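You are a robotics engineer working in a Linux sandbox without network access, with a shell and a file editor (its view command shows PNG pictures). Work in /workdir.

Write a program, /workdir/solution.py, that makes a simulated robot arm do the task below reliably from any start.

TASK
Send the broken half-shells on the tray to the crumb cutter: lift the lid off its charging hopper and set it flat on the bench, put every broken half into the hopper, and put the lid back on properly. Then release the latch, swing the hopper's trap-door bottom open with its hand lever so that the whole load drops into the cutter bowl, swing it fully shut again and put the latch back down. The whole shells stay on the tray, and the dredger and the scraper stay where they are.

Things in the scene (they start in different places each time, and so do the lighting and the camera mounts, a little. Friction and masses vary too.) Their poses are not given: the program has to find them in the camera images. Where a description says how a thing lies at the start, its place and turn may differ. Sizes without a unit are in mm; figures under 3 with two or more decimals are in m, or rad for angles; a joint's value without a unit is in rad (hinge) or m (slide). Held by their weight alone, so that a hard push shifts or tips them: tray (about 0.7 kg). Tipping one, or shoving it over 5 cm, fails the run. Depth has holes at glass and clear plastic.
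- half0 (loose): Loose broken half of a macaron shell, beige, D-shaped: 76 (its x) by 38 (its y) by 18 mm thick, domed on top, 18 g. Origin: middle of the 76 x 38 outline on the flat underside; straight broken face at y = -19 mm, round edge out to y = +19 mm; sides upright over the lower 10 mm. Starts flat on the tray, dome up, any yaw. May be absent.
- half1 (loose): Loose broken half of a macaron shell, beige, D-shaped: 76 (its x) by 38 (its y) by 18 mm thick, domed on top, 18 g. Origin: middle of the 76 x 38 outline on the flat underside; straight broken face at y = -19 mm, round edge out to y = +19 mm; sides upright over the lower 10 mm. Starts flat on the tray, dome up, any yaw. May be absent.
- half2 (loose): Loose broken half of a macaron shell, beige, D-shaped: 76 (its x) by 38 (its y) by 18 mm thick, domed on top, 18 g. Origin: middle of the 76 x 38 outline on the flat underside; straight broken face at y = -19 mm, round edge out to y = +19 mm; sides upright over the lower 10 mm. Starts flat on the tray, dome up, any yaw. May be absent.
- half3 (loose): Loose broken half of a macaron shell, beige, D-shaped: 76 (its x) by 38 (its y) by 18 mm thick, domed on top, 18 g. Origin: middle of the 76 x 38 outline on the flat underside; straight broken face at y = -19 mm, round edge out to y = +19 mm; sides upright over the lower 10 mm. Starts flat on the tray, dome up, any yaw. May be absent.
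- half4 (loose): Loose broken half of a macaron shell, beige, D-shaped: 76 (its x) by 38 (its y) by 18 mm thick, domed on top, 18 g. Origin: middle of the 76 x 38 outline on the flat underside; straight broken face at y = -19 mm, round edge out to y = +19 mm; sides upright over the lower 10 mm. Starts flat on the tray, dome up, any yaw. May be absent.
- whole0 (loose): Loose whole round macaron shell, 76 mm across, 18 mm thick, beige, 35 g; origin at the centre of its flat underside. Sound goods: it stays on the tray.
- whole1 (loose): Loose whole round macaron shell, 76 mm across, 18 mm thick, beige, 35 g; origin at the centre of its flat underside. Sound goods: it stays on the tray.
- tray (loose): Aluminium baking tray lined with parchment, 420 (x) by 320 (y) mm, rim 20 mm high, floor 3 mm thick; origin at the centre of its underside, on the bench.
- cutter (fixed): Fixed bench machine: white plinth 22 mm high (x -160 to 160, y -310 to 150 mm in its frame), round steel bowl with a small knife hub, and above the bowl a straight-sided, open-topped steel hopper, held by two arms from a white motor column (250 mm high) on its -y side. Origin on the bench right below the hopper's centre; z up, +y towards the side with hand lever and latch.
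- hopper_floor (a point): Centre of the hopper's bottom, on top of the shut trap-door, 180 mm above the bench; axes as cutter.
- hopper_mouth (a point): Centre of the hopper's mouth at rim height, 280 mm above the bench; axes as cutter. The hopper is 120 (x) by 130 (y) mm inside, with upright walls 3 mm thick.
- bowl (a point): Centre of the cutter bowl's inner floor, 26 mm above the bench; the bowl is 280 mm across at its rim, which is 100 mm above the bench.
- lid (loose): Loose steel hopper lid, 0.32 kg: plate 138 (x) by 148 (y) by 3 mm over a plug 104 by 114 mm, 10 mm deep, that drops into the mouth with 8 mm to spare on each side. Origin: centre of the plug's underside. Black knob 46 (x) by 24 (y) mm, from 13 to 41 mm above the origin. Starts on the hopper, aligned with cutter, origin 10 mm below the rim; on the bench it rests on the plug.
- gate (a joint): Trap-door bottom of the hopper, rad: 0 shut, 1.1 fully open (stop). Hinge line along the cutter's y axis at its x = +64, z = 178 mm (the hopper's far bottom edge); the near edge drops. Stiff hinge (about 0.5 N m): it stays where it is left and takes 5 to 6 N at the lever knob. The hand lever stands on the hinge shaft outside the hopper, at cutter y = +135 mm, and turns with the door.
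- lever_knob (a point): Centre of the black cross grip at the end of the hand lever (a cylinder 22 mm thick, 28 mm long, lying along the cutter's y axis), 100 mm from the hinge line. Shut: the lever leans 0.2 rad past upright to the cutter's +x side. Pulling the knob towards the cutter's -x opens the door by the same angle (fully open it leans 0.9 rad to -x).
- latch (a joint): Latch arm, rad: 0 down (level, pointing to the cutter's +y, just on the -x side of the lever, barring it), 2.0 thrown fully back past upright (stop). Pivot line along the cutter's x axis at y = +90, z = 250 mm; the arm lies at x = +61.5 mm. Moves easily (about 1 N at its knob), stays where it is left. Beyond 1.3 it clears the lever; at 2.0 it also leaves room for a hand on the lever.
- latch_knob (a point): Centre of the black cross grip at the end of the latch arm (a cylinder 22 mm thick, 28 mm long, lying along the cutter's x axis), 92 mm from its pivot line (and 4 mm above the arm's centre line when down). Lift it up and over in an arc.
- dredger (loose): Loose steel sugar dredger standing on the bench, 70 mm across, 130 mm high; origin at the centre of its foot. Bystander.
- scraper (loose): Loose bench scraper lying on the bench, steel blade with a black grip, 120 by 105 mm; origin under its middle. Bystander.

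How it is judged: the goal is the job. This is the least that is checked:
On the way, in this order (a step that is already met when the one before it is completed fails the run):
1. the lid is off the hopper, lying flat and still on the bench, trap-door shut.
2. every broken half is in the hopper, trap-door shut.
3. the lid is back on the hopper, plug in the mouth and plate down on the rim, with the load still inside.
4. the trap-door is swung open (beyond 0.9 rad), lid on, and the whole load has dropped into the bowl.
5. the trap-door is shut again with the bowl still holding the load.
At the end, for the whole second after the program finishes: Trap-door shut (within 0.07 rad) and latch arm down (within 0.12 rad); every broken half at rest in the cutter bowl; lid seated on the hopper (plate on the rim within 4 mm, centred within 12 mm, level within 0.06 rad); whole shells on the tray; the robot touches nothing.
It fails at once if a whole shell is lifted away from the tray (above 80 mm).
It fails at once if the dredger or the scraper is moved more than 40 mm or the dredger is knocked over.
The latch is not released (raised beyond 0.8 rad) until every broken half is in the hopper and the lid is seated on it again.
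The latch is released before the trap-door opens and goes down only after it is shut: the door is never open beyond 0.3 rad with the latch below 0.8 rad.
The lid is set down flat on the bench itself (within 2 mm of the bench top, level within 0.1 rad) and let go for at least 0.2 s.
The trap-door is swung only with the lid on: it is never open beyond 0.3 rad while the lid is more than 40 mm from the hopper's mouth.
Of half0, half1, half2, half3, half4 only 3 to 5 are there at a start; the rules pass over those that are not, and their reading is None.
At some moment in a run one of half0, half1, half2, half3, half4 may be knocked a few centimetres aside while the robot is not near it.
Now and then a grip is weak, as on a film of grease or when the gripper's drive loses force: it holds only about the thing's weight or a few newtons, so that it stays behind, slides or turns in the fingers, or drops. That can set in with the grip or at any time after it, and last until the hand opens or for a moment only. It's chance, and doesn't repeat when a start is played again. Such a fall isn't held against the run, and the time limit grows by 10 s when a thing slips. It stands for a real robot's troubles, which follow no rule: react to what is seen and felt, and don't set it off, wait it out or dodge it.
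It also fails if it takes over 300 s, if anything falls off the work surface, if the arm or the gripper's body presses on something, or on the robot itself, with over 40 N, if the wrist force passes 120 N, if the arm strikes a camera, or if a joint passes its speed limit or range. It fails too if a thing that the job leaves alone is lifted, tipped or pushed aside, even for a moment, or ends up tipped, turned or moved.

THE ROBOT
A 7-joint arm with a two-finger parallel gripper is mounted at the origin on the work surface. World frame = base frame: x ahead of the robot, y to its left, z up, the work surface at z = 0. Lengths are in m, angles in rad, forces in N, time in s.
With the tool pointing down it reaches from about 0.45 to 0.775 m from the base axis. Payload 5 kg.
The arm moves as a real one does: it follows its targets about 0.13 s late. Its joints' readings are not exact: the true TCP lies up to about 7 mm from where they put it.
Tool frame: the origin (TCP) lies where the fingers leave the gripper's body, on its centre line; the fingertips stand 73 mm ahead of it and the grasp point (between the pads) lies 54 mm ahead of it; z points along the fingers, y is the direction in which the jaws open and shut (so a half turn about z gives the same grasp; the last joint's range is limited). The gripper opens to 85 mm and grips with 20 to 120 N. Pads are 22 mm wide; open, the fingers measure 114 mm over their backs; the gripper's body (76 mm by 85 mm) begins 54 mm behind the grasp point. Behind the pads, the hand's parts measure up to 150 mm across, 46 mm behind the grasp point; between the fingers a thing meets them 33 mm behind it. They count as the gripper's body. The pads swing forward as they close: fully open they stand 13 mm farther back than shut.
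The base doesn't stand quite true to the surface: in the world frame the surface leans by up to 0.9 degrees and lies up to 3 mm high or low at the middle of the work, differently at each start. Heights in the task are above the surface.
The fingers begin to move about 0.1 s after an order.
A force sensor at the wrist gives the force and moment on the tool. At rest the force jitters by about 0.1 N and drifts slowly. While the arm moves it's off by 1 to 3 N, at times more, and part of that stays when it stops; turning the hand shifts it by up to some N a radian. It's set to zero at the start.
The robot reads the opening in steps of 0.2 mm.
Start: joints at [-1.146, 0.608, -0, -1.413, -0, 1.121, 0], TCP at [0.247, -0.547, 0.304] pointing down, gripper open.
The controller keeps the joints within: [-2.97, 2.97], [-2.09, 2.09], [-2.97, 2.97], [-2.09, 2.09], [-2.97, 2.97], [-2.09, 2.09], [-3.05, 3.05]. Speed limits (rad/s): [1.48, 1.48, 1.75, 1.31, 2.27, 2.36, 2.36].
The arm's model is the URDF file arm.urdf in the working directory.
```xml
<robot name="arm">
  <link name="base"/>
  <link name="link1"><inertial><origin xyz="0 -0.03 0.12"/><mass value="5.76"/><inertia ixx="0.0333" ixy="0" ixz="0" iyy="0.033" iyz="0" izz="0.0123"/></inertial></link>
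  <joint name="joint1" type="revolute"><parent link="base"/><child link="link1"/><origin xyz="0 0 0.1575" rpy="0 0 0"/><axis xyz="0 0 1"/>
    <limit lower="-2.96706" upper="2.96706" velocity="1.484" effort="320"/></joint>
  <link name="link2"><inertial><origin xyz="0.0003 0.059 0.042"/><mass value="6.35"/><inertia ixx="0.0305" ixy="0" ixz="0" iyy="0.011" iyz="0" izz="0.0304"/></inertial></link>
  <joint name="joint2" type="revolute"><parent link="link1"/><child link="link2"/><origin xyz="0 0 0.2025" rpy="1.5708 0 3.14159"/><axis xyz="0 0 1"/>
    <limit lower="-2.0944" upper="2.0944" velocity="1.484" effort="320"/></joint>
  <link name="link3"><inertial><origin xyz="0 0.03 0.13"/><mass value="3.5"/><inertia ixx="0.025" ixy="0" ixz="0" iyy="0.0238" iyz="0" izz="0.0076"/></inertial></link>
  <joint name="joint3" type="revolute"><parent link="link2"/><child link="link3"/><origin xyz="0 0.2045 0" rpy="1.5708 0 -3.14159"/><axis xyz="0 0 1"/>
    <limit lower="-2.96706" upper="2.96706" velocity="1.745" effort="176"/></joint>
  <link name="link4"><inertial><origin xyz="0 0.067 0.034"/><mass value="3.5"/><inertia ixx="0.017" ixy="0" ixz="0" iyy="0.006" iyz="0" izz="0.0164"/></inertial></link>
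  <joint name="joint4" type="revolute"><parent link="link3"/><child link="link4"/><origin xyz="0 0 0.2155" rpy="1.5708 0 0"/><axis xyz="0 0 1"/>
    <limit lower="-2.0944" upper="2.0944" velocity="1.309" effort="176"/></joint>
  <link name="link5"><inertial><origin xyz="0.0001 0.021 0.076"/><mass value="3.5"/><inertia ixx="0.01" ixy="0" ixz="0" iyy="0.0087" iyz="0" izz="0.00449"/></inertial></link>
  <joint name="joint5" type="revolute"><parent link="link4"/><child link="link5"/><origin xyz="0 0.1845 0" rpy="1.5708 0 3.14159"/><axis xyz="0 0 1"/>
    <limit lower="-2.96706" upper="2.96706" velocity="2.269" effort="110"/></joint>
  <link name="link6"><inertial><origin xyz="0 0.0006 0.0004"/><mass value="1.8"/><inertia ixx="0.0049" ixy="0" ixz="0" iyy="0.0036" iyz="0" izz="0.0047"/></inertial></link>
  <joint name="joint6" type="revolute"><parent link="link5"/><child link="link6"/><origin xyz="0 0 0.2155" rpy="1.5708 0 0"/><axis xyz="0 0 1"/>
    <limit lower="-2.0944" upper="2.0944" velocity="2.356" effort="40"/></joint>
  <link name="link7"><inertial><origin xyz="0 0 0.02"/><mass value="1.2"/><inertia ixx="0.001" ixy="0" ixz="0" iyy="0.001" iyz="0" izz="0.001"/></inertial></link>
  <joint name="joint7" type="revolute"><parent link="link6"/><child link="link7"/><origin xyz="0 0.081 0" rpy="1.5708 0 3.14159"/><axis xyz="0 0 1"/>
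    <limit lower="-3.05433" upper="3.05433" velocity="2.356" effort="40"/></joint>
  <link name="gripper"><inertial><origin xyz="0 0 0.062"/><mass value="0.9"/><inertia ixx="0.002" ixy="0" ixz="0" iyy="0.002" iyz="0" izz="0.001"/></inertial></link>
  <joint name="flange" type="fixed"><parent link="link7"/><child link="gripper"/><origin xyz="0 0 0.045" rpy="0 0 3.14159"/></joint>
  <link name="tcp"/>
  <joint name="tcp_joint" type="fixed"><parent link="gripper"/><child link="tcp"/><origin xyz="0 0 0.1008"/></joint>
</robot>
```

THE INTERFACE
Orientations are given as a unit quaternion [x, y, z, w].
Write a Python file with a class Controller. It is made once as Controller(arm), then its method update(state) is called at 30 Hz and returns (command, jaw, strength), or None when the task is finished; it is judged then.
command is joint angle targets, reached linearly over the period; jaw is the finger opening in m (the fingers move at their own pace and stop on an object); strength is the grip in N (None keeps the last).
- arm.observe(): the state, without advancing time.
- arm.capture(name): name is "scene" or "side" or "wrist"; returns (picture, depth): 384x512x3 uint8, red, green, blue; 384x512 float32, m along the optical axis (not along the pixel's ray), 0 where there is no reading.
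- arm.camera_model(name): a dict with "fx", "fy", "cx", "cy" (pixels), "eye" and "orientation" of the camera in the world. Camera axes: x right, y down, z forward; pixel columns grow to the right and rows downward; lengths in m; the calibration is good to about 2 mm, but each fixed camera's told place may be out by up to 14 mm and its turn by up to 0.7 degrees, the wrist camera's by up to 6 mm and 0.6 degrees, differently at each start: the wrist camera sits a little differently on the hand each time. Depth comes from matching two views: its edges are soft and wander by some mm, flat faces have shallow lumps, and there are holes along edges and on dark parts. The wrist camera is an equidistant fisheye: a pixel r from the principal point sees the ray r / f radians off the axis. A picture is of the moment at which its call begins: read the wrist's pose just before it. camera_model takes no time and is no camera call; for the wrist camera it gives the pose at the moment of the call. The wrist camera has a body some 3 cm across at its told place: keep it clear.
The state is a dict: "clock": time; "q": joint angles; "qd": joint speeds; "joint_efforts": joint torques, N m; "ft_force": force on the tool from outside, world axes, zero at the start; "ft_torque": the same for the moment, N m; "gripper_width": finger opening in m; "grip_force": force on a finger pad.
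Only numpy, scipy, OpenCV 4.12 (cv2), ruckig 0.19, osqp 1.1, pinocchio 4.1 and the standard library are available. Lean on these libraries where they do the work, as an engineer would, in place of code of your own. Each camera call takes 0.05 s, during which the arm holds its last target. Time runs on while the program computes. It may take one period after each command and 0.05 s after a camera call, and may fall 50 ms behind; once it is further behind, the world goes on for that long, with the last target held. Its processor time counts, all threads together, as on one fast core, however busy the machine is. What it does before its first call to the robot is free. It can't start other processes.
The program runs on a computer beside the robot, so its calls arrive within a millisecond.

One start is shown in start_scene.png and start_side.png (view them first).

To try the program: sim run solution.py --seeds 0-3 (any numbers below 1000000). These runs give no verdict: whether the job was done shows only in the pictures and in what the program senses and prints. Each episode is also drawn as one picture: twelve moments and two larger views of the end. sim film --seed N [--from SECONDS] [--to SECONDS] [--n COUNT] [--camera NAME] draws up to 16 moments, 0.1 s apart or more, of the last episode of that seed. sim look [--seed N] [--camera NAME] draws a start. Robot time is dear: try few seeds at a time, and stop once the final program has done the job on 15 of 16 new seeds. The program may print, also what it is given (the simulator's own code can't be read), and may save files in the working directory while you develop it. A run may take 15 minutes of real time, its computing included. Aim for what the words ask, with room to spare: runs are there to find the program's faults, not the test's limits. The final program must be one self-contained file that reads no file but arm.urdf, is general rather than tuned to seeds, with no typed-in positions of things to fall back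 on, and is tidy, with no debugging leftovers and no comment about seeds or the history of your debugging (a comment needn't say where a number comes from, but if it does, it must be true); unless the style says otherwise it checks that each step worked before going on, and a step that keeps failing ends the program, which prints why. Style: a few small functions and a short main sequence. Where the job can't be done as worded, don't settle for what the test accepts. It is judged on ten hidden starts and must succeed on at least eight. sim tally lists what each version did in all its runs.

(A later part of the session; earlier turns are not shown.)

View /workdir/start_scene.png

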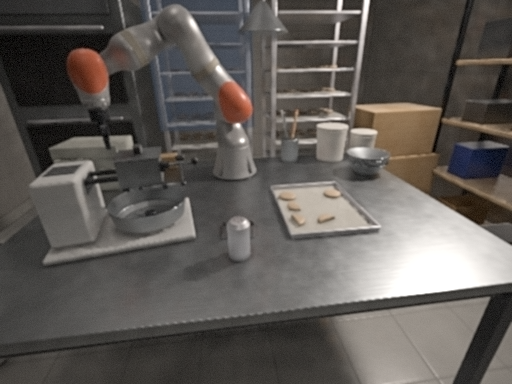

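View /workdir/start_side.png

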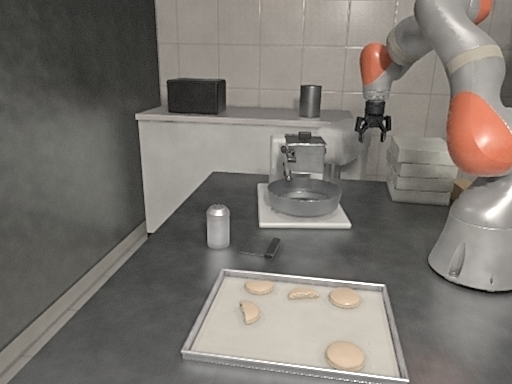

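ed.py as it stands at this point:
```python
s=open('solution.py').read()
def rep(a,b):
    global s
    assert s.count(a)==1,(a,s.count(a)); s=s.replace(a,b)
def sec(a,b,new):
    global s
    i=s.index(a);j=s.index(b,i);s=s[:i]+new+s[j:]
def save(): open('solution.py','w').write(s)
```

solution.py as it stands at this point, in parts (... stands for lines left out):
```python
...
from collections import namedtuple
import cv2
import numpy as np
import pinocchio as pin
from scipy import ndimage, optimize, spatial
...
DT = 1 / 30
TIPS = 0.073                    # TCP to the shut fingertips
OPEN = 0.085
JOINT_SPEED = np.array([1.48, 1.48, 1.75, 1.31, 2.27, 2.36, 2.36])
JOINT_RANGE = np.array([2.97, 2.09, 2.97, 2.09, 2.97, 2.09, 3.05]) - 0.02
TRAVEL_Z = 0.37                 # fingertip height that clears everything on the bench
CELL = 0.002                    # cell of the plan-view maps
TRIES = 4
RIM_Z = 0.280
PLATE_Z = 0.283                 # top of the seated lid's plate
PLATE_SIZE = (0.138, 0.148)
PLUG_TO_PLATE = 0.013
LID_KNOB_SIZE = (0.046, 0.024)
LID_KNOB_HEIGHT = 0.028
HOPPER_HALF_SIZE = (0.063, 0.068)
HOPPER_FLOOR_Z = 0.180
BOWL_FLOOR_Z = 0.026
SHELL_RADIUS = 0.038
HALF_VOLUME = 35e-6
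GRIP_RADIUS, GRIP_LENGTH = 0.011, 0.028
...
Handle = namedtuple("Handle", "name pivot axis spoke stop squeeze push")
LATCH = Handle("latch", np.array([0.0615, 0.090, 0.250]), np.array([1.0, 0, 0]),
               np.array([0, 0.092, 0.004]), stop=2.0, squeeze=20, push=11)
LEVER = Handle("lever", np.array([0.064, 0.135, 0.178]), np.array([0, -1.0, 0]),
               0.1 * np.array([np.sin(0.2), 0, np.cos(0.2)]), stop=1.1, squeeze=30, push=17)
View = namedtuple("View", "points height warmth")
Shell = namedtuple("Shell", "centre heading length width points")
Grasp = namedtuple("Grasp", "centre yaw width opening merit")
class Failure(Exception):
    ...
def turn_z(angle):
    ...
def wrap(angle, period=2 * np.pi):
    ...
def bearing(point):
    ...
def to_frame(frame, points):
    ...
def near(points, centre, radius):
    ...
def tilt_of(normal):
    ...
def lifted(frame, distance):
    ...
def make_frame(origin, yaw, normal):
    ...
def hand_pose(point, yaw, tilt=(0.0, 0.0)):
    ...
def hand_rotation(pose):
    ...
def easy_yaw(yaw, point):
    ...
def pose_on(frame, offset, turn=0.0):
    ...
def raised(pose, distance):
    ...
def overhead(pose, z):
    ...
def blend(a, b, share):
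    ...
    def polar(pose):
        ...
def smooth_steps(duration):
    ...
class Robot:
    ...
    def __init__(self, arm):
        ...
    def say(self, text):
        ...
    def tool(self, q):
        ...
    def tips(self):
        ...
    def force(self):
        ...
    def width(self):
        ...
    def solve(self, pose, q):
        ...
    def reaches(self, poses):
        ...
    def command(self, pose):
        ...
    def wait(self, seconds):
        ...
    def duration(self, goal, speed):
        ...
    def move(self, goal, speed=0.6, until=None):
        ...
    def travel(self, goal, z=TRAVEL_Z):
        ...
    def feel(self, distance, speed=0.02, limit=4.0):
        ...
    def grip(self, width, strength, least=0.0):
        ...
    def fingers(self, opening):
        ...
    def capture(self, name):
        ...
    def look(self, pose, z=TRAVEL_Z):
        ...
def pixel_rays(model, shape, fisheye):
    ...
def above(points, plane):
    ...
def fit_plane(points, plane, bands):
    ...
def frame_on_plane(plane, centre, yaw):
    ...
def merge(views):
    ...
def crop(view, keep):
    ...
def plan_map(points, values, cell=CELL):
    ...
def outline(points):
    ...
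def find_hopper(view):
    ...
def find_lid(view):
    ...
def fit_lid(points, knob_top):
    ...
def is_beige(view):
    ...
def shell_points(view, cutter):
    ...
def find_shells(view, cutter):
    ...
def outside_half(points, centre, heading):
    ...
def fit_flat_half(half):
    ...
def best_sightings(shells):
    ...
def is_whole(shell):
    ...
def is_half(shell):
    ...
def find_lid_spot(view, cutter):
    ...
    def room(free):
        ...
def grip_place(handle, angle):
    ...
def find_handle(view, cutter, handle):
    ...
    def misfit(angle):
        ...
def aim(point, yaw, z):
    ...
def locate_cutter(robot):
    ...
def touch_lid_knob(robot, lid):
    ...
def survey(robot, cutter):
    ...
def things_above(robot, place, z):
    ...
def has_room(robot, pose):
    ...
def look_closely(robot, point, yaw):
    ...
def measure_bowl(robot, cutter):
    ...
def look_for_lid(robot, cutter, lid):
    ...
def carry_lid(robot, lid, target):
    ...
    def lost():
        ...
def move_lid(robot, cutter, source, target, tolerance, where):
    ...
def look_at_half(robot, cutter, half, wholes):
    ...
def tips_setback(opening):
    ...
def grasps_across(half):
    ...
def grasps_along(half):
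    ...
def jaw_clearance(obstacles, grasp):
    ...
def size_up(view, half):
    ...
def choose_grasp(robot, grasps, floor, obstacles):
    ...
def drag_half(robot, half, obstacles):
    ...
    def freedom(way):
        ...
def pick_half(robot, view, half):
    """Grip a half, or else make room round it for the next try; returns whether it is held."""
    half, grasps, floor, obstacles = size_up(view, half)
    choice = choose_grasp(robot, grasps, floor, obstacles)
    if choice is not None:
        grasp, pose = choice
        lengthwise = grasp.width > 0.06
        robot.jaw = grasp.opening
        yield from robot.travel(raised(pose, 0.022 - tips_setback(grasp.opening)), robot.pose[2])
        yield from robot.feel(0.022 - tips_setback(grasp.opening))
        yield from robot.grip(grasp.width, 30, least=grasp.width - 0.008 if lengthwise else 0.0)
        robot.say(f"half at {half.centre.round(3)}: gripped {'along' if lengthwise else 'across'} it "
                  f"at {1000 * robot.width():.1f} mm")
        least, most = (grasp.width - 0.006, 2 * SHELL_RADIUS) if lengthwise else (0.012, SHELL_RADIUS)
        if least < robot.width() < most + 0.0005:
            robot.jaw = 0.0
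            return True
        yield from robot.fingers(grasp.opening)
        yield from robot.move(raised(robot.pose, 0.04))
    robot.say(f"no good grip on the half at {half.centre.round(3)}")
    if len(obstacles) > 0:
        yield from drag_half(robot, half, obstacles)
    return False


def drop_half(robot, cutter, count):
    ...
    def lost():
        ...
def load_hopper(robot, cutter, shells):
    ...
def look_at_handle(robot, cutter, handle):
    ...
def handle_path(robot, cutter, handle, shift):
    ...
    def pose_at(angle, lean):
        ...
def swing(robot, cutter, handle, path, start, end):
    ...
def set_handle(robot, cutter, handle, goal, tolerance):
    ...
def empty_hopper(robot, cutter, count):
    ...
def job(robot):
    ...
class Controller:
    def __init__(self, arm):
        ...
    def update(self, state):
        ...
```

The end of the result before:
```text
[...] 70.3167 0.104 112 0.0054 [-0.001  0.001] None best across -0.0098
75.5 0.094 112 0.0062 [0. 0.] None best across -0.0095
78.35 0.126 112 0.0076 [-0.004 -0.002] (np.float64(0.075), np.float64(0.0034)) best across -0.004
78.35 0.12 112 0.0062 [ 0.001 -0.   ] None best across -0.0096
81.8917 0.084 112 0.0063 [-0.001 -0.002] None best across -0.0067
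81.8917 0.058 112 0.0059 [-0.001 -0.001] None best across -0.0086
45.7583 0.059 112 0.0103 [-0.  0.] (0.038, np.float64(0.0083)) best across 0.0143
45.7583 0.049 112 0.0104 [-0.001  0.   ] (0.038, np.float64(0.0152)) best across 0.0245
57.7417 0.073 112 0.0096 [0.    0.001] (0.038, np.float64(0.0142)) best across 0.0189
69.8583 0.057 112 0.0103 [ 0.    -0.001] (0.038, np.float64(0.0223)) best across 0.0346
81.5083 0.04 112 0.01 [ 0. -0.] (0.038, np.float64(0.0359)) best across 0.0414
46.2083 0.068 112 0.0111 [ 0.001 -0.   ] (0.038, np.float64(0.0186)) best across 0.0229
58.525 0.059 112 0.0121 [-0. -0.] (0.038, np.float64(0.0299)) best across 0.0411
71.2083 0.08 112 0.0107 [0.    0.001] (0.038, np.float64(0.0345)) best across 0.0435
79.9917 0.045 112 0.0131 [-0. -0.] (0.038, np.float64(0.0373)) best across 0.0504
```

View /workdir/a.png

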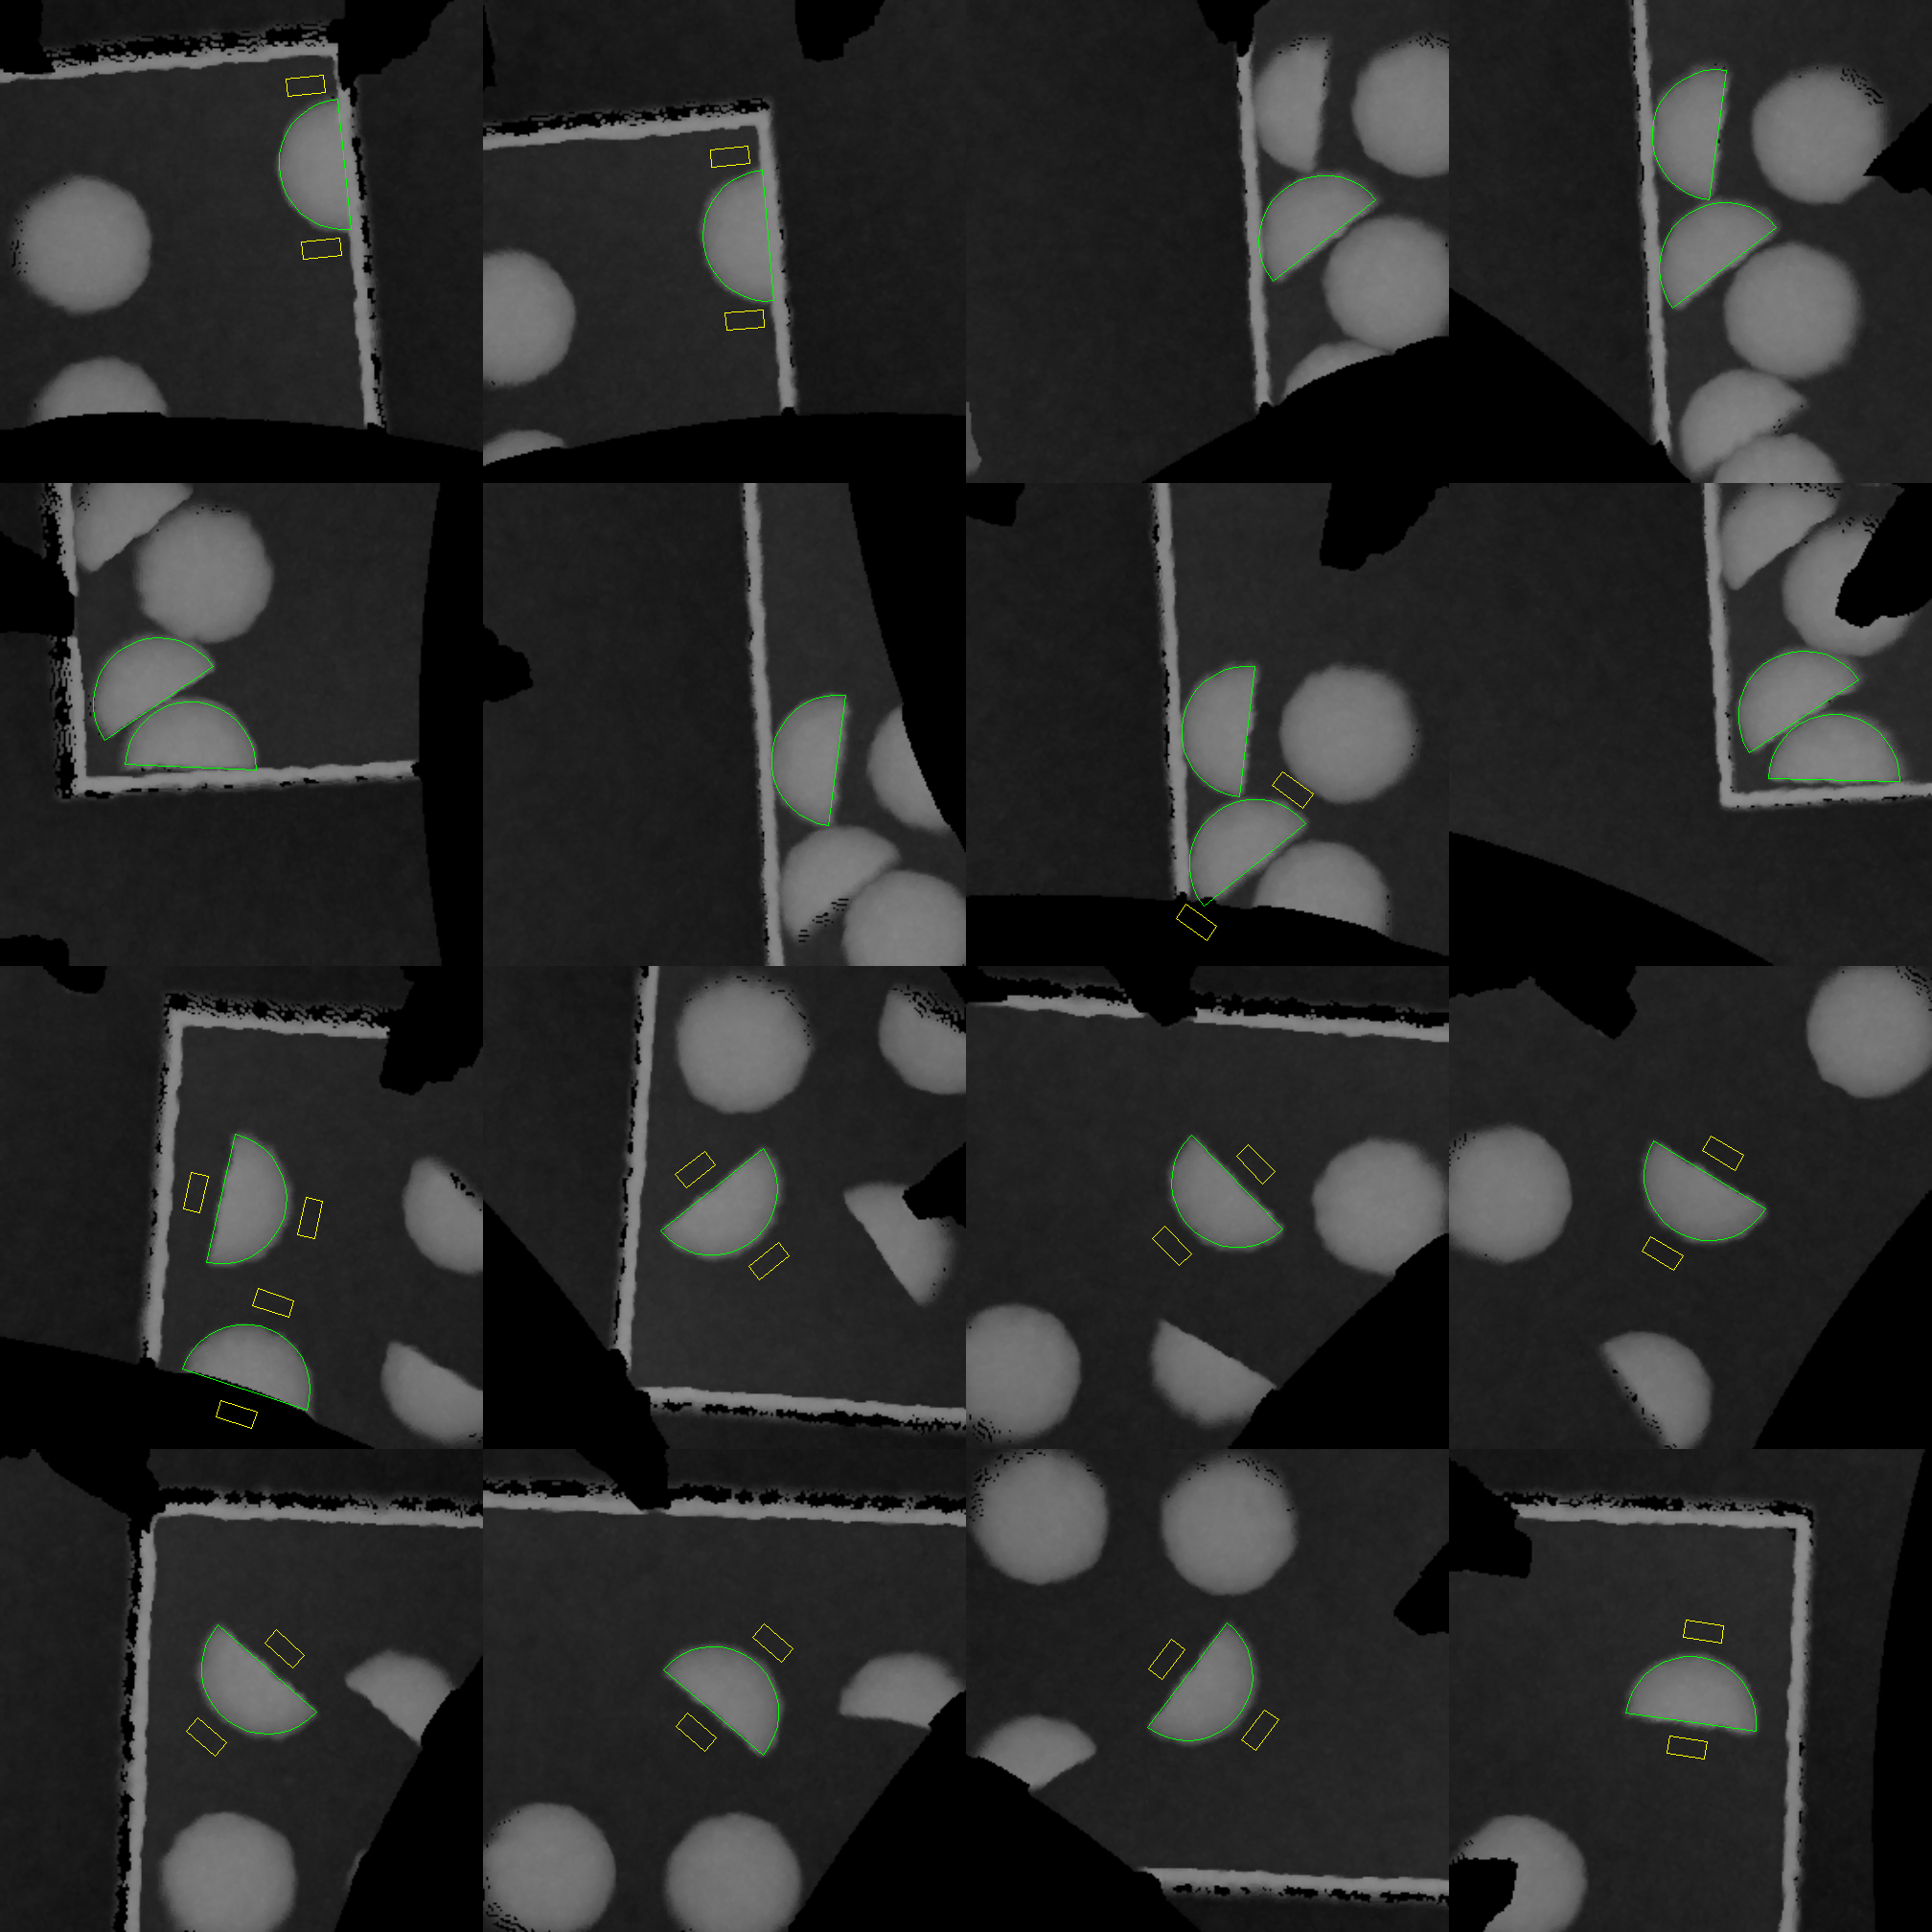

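```bash
cd /workdir; python3 - <<'E'
from ed import *
rep("raised(pose, 0.022 - tips_setback(grasp.opening))","raised(pose, 0.022)")
rep("robot.feel(0.022 - tips_setback(grasp.opening))","robot.feel(0.022)")
save()
E
cat > injA.py <<'E'
_cg=choose_grasp;_n=[0]
def choose_grasp(robot,grasps,floor,obstacles):
    _n[0]+=1
    if _n[0]==1: return None
    if _n[0]==2: grasps=[g for g in grasps if g.width>.06]
    if _n[0]==3: grasps=[g for g in grasps if .06<g.width<.0735]
    return _cg(robot,grasps,floor,obstacles)
E
cat > injB.py <<'E'
_D=Controller
class Controller(_D):
    done=0;t=-9
    def update(s,st):
        r=super().update(st)
        if r is None: return r
        R=s.robot;w=st['gripper_width'];p=R.tips()
        if R.jaw==0 and .033<w<.04 and st['clock']>s.t+3:
            if (s.done==0 and p[2]>.25) or (s.done==1 and p[2]>.3 and p[1]<.12): s.done+=1;s.t=st['clock'];R.say('INJECT')
        if R.jaw==0 and .026<w<.03 and st['clock']>s.t+3 and s.done==2 and st['clock']>120 and abs(st['qd']).max()>.1: s.done+=1;s.t=st['clock'];R.say('INJECT')
        if st['clock']<s.t+.2: return r[0],.06,r[2]
        return r
E
cat > injC.py <<'E'
_D=Controller
class Controller(_D):
    done=0;t=-9;held=0
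    def update(s,st):
        r=super().update(st)
        if r is None: return r
        R=s.robot;w=st['gripper_width'];p=R.tips()
        h=R.jaw==0 and .02<w<.025 and st['grip_force']>40
        s.held=s.held+1 if h else 0
        if h and st['clock']>s.t+3:
            if (s.done==0 and R.pose[2]>.32) or (s.done==1 and s.held>60 and p[2]<.3) or (s.done==2 and st['clock']>100 and .2<p[2]): s.done+=1;s.t=st['clock'];R.say('INJECT')
        if st['clock']<s.t+.2: return r[0],.04,r[2]
        return r
E
cat solution.py tail.py > dev.py; for k in A B C; do cat solution.py tail.py inj$k.py > dev$k.py; done
(sim run dev.py --seeds 9 > o0 2>&1 & sim run devA.py --seeds 11 > oA 2>&1 & sim run devB.py --seeds 12 >oB 2>&1 & sim run devC.py --seeds 13 > oC 2>&1 & wait); cat o0 oA oB oC
```

```text
seed 9: ran (194.5 s, 0.37 s of it while the program computed)
  peaks (forces smoothed over 0.04 s; joint_speed as a share of its limit): {'wrist_N': 21.19, 'joint_speed': 0.69}
  printed:
      15.3 s  cutter at [ 0.363 -0.399  0.008], turned 0.08 rad; wrist camera off by [ 1.1 -2.9  3.4] mm
      44.1 s  lid on the bench: off by [-0.2  0.1 -0.9] mm, tilted 0.003 rad
      44.1 s  0 halves put in the hopper; 5 halves and 2 whole shells outside it
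      49.1 s  the half seen at [0.427 0.367] is no longer there
      54.6 s  half at [0.388 0.406]: gripped along it at 72.0 mm
      67.9 s  half at [0.541 0.169]: gripped across it at 36.8 mm
      80.3 s  half at [0.646 0.182]: gripped across it at 36.8 mm
      92.8 s  half at [0.445 0.168]: gripped across it at 36.8 mm
     106.2 s  half at [0.649 0.288]: gripped across it at 36.8 mm
     122.7 s  5 halves put in the hopper; 0 halves and 2 whole shells outside it
     141.6 s  lid on the hopper: off by [-0.7  0.3  0.1] mm, tilted 0.000 rad
     155.6 s  latch at 2.00 rad, wanted at 2.00
     167.3 s  lever at 1.09 rad, wanted at 1.10
     177.9 s  lever at -0.03 rad, wanted at -0.03
     180.4 s  about 7.5 halves' worth in the bowl, of 5
     193.2 s  latch at 0.00 rad, wanted at 0.00
     193.2 s  done
    tag 77917
seed 9 drawn, picture: /workdir/pics/film_22_9.png
1 run
seed 11: ran (200.44 s, 0.26 s of it while the program computed)
  peaks (forces smoothed over 0.04 s; joint_speed as a share of its limit): {'wrist_N': 22.52, 'joint_speed': 0.69}
  printed:
      15.1 s  cutter at [ 0.49  -0.417  0.003], turned -0.09 rad; wrist camera off by [ 5.2 -1.7 -0.8] mm
      41.7 s  lid on the bench: off by [-0.3 -0.4  1.1] mm, tilted 0.001 rad
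      41.7 s  0 halves put in the hopper; 3 halves and 2 whole shells outside it
      46.5 s  no good grip on the half at [0.438 0.165]
      57.6 s  the half seen at [0.553 0.147] is no longer there
      63.1 s  half at [0.602 0.162]: gripped along it at 73.5 mm
      77.6 s  half at [0.661 0.242]: gripped along it at 64.4 mm
      78.3 s  no good grip on the half at [0.661 0.242]
      94.1 s  1 halves put in the hopper; 2 halves and 2 whole shells outside it
     101.2 s  half at [0.415 0.165]: gripped across it at 36.8 mm
     114.0 s  half at [0.65 0.24]: gripped across it at 36.8 mm
     129.8 s  3 halves put in the hopper; 0 halves and 2 whole shells outside it
     147.8 s  lid on the hopper: off by [0.8 0.  0.2] mm, tilted 0.001 rad
     161.7 s  latch at 2.02 rad, wanted at 2.00
     173.5 s  lever at 1.08 rad, wanted at 1.10
     183.9 s  lever at -0.04 rad, wanted at -0.04
     186.5 s  about 4.1 halves' worth in the bowl, of 3
     199.1 s  latch at -0.01 rad, wanted at -0.01
     199.1 s  done
    tag 34451
seed 11 drawn, picture: /workdir/pics/film_21_11.png
1 run
seed 12: ran (182.75 s, 14.8 s of it while the program computed)
  peaks (forces smoothed over 0.04 s; joint_speed as a share of its limit): {'wrist_N': 19.43, 'joint_speed': 0.69}
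  printed:
      11.0 s  INJECT
      15.8 s  cutter at [ 0.479 -0.305  0.006], turned -0.04 rad; wrist camera off by [-1.2 -0.5  4.1] mm
      41.5 s  lid on the bench: off by [ 0.2 -0.3  1.6] mm, tilted 0.002 rad
      41.5 s  0 halves put in the hopper; 5 halves and 2 whole shells outside it
      50.3 s  half at [0.431 0.266]: gripped across it at 36.8 mm
      52.5 s  INJECT
      53.2 s  the half slipped out of the fingers
      59.8 s  half at [0.421 0.152]: gripped across it at 36.8 mm
      71.8 s  half at [0.628 0.136]: gripped across it at 36.5 mm
      83.4 s  half at [0.533 0.149]: gripped across it at 36.8 mm
      95.8 s  half at [0.703 0.257]: gripped across it at 36.5 mm
     113.1 s  4 halves put in the hopper; 1 halves and 2 whole shells outside it
     116.4 s  no good grip on the half at [ 0.559 -0.084]
     129.6 s  4 halves put in the hopper; 1 halves and 2 whole shells outside it
     132.9 s  no good grip on the half at [ 0.558 -0.084]
     146.9 s  4 halves put in the hopper; 1 halves and 2 whole shells outside it
     150.3 s  no good grip on the half at [ 0.559 -0.083]
     163.9 s  4 halves put in the hopper; 1 halves and 2 whole shells outside it
     167.2 s  no good grip on the half at [ 0.558 -0.084]
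     181.4 s  giving up: a half could not be brought to the hopper
    tag 18898
seed 12 drawn, picture: /workdir/pics/film_19_12.png
1 run
seed 13: ran (191.68 s, 0.27 s of it while the program computed)
  peaks (forces smoothed over 0.04 s; joint_speed as a share of its limit): {'wrist_N': 26.2, 'joint_speed': 0.69}
  printed:
      15.8 s  cutter at [ 0.463 -0.394  0.004], turned 0.01 rad; wrist camera off by [ 0.9 -3.4  4.7] mm
      34.6 s  INJECT
      35.0 s  the lid slipped out of the fingers
      36.8 s  lid on the bench: off by [289.7  21.8 270.8] mm, tilted 0.005 rad
      43.0 s  INJECT
      43.5 s  the lid slipped out of the fingers
      46.6 s  lid on the bench: off by [35.6 36.3  0.5] mm, tilted 0.002 rad
      58.7 s  lid on the bench: off by [-0.  -0.3  0.4] mm, tilted 0.001 rad
      58.7 s  0 halves put in the hopper; 3 halves and 2 whole shells outside it
      64.2 s  the half seen at [0.503 0.382] is no longer there
      68.5 s  half at [0.515 0.44 ]: gripped across it at 36.8 mm
      82.4 s  half at [0.409 0.482]: gripped across it at 36.8 mm
      96.3 s  half at [0.612 0.375]: gripped across it at 36.8 mm
     112.7 s  3 halves put in the hopper; 0 halves and 2 whole shells outside it
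     123.4 s  INJECT
     123.8 s  the lid slipped out of the fingers
     126.6 s  lid on the hopper: off by [-233.1    7.3 -268.8] mm, tilted 0.004 rad
     139.0 s  lid on the hopper: off by [-0.7 -0.   0. ] mm, tilted 0.001 rad
     152.8 s  latch at 2.02 rad, wanted at 2.00
     164.8 s  lever at 1.10 rad, wanted at 1.10
     175.3 s  lever at -0.02 rad, wanted at -0.02
     177.9 s  about 3.9 halves' worth in the bowl, of 3
     190.3 s  latch at -0.01 rad, wanted at -0.01
     190.3 s  done
    tag 91562
seed 13 drawn, picture: /workdir/pics/film_20_13.png
1 run
```

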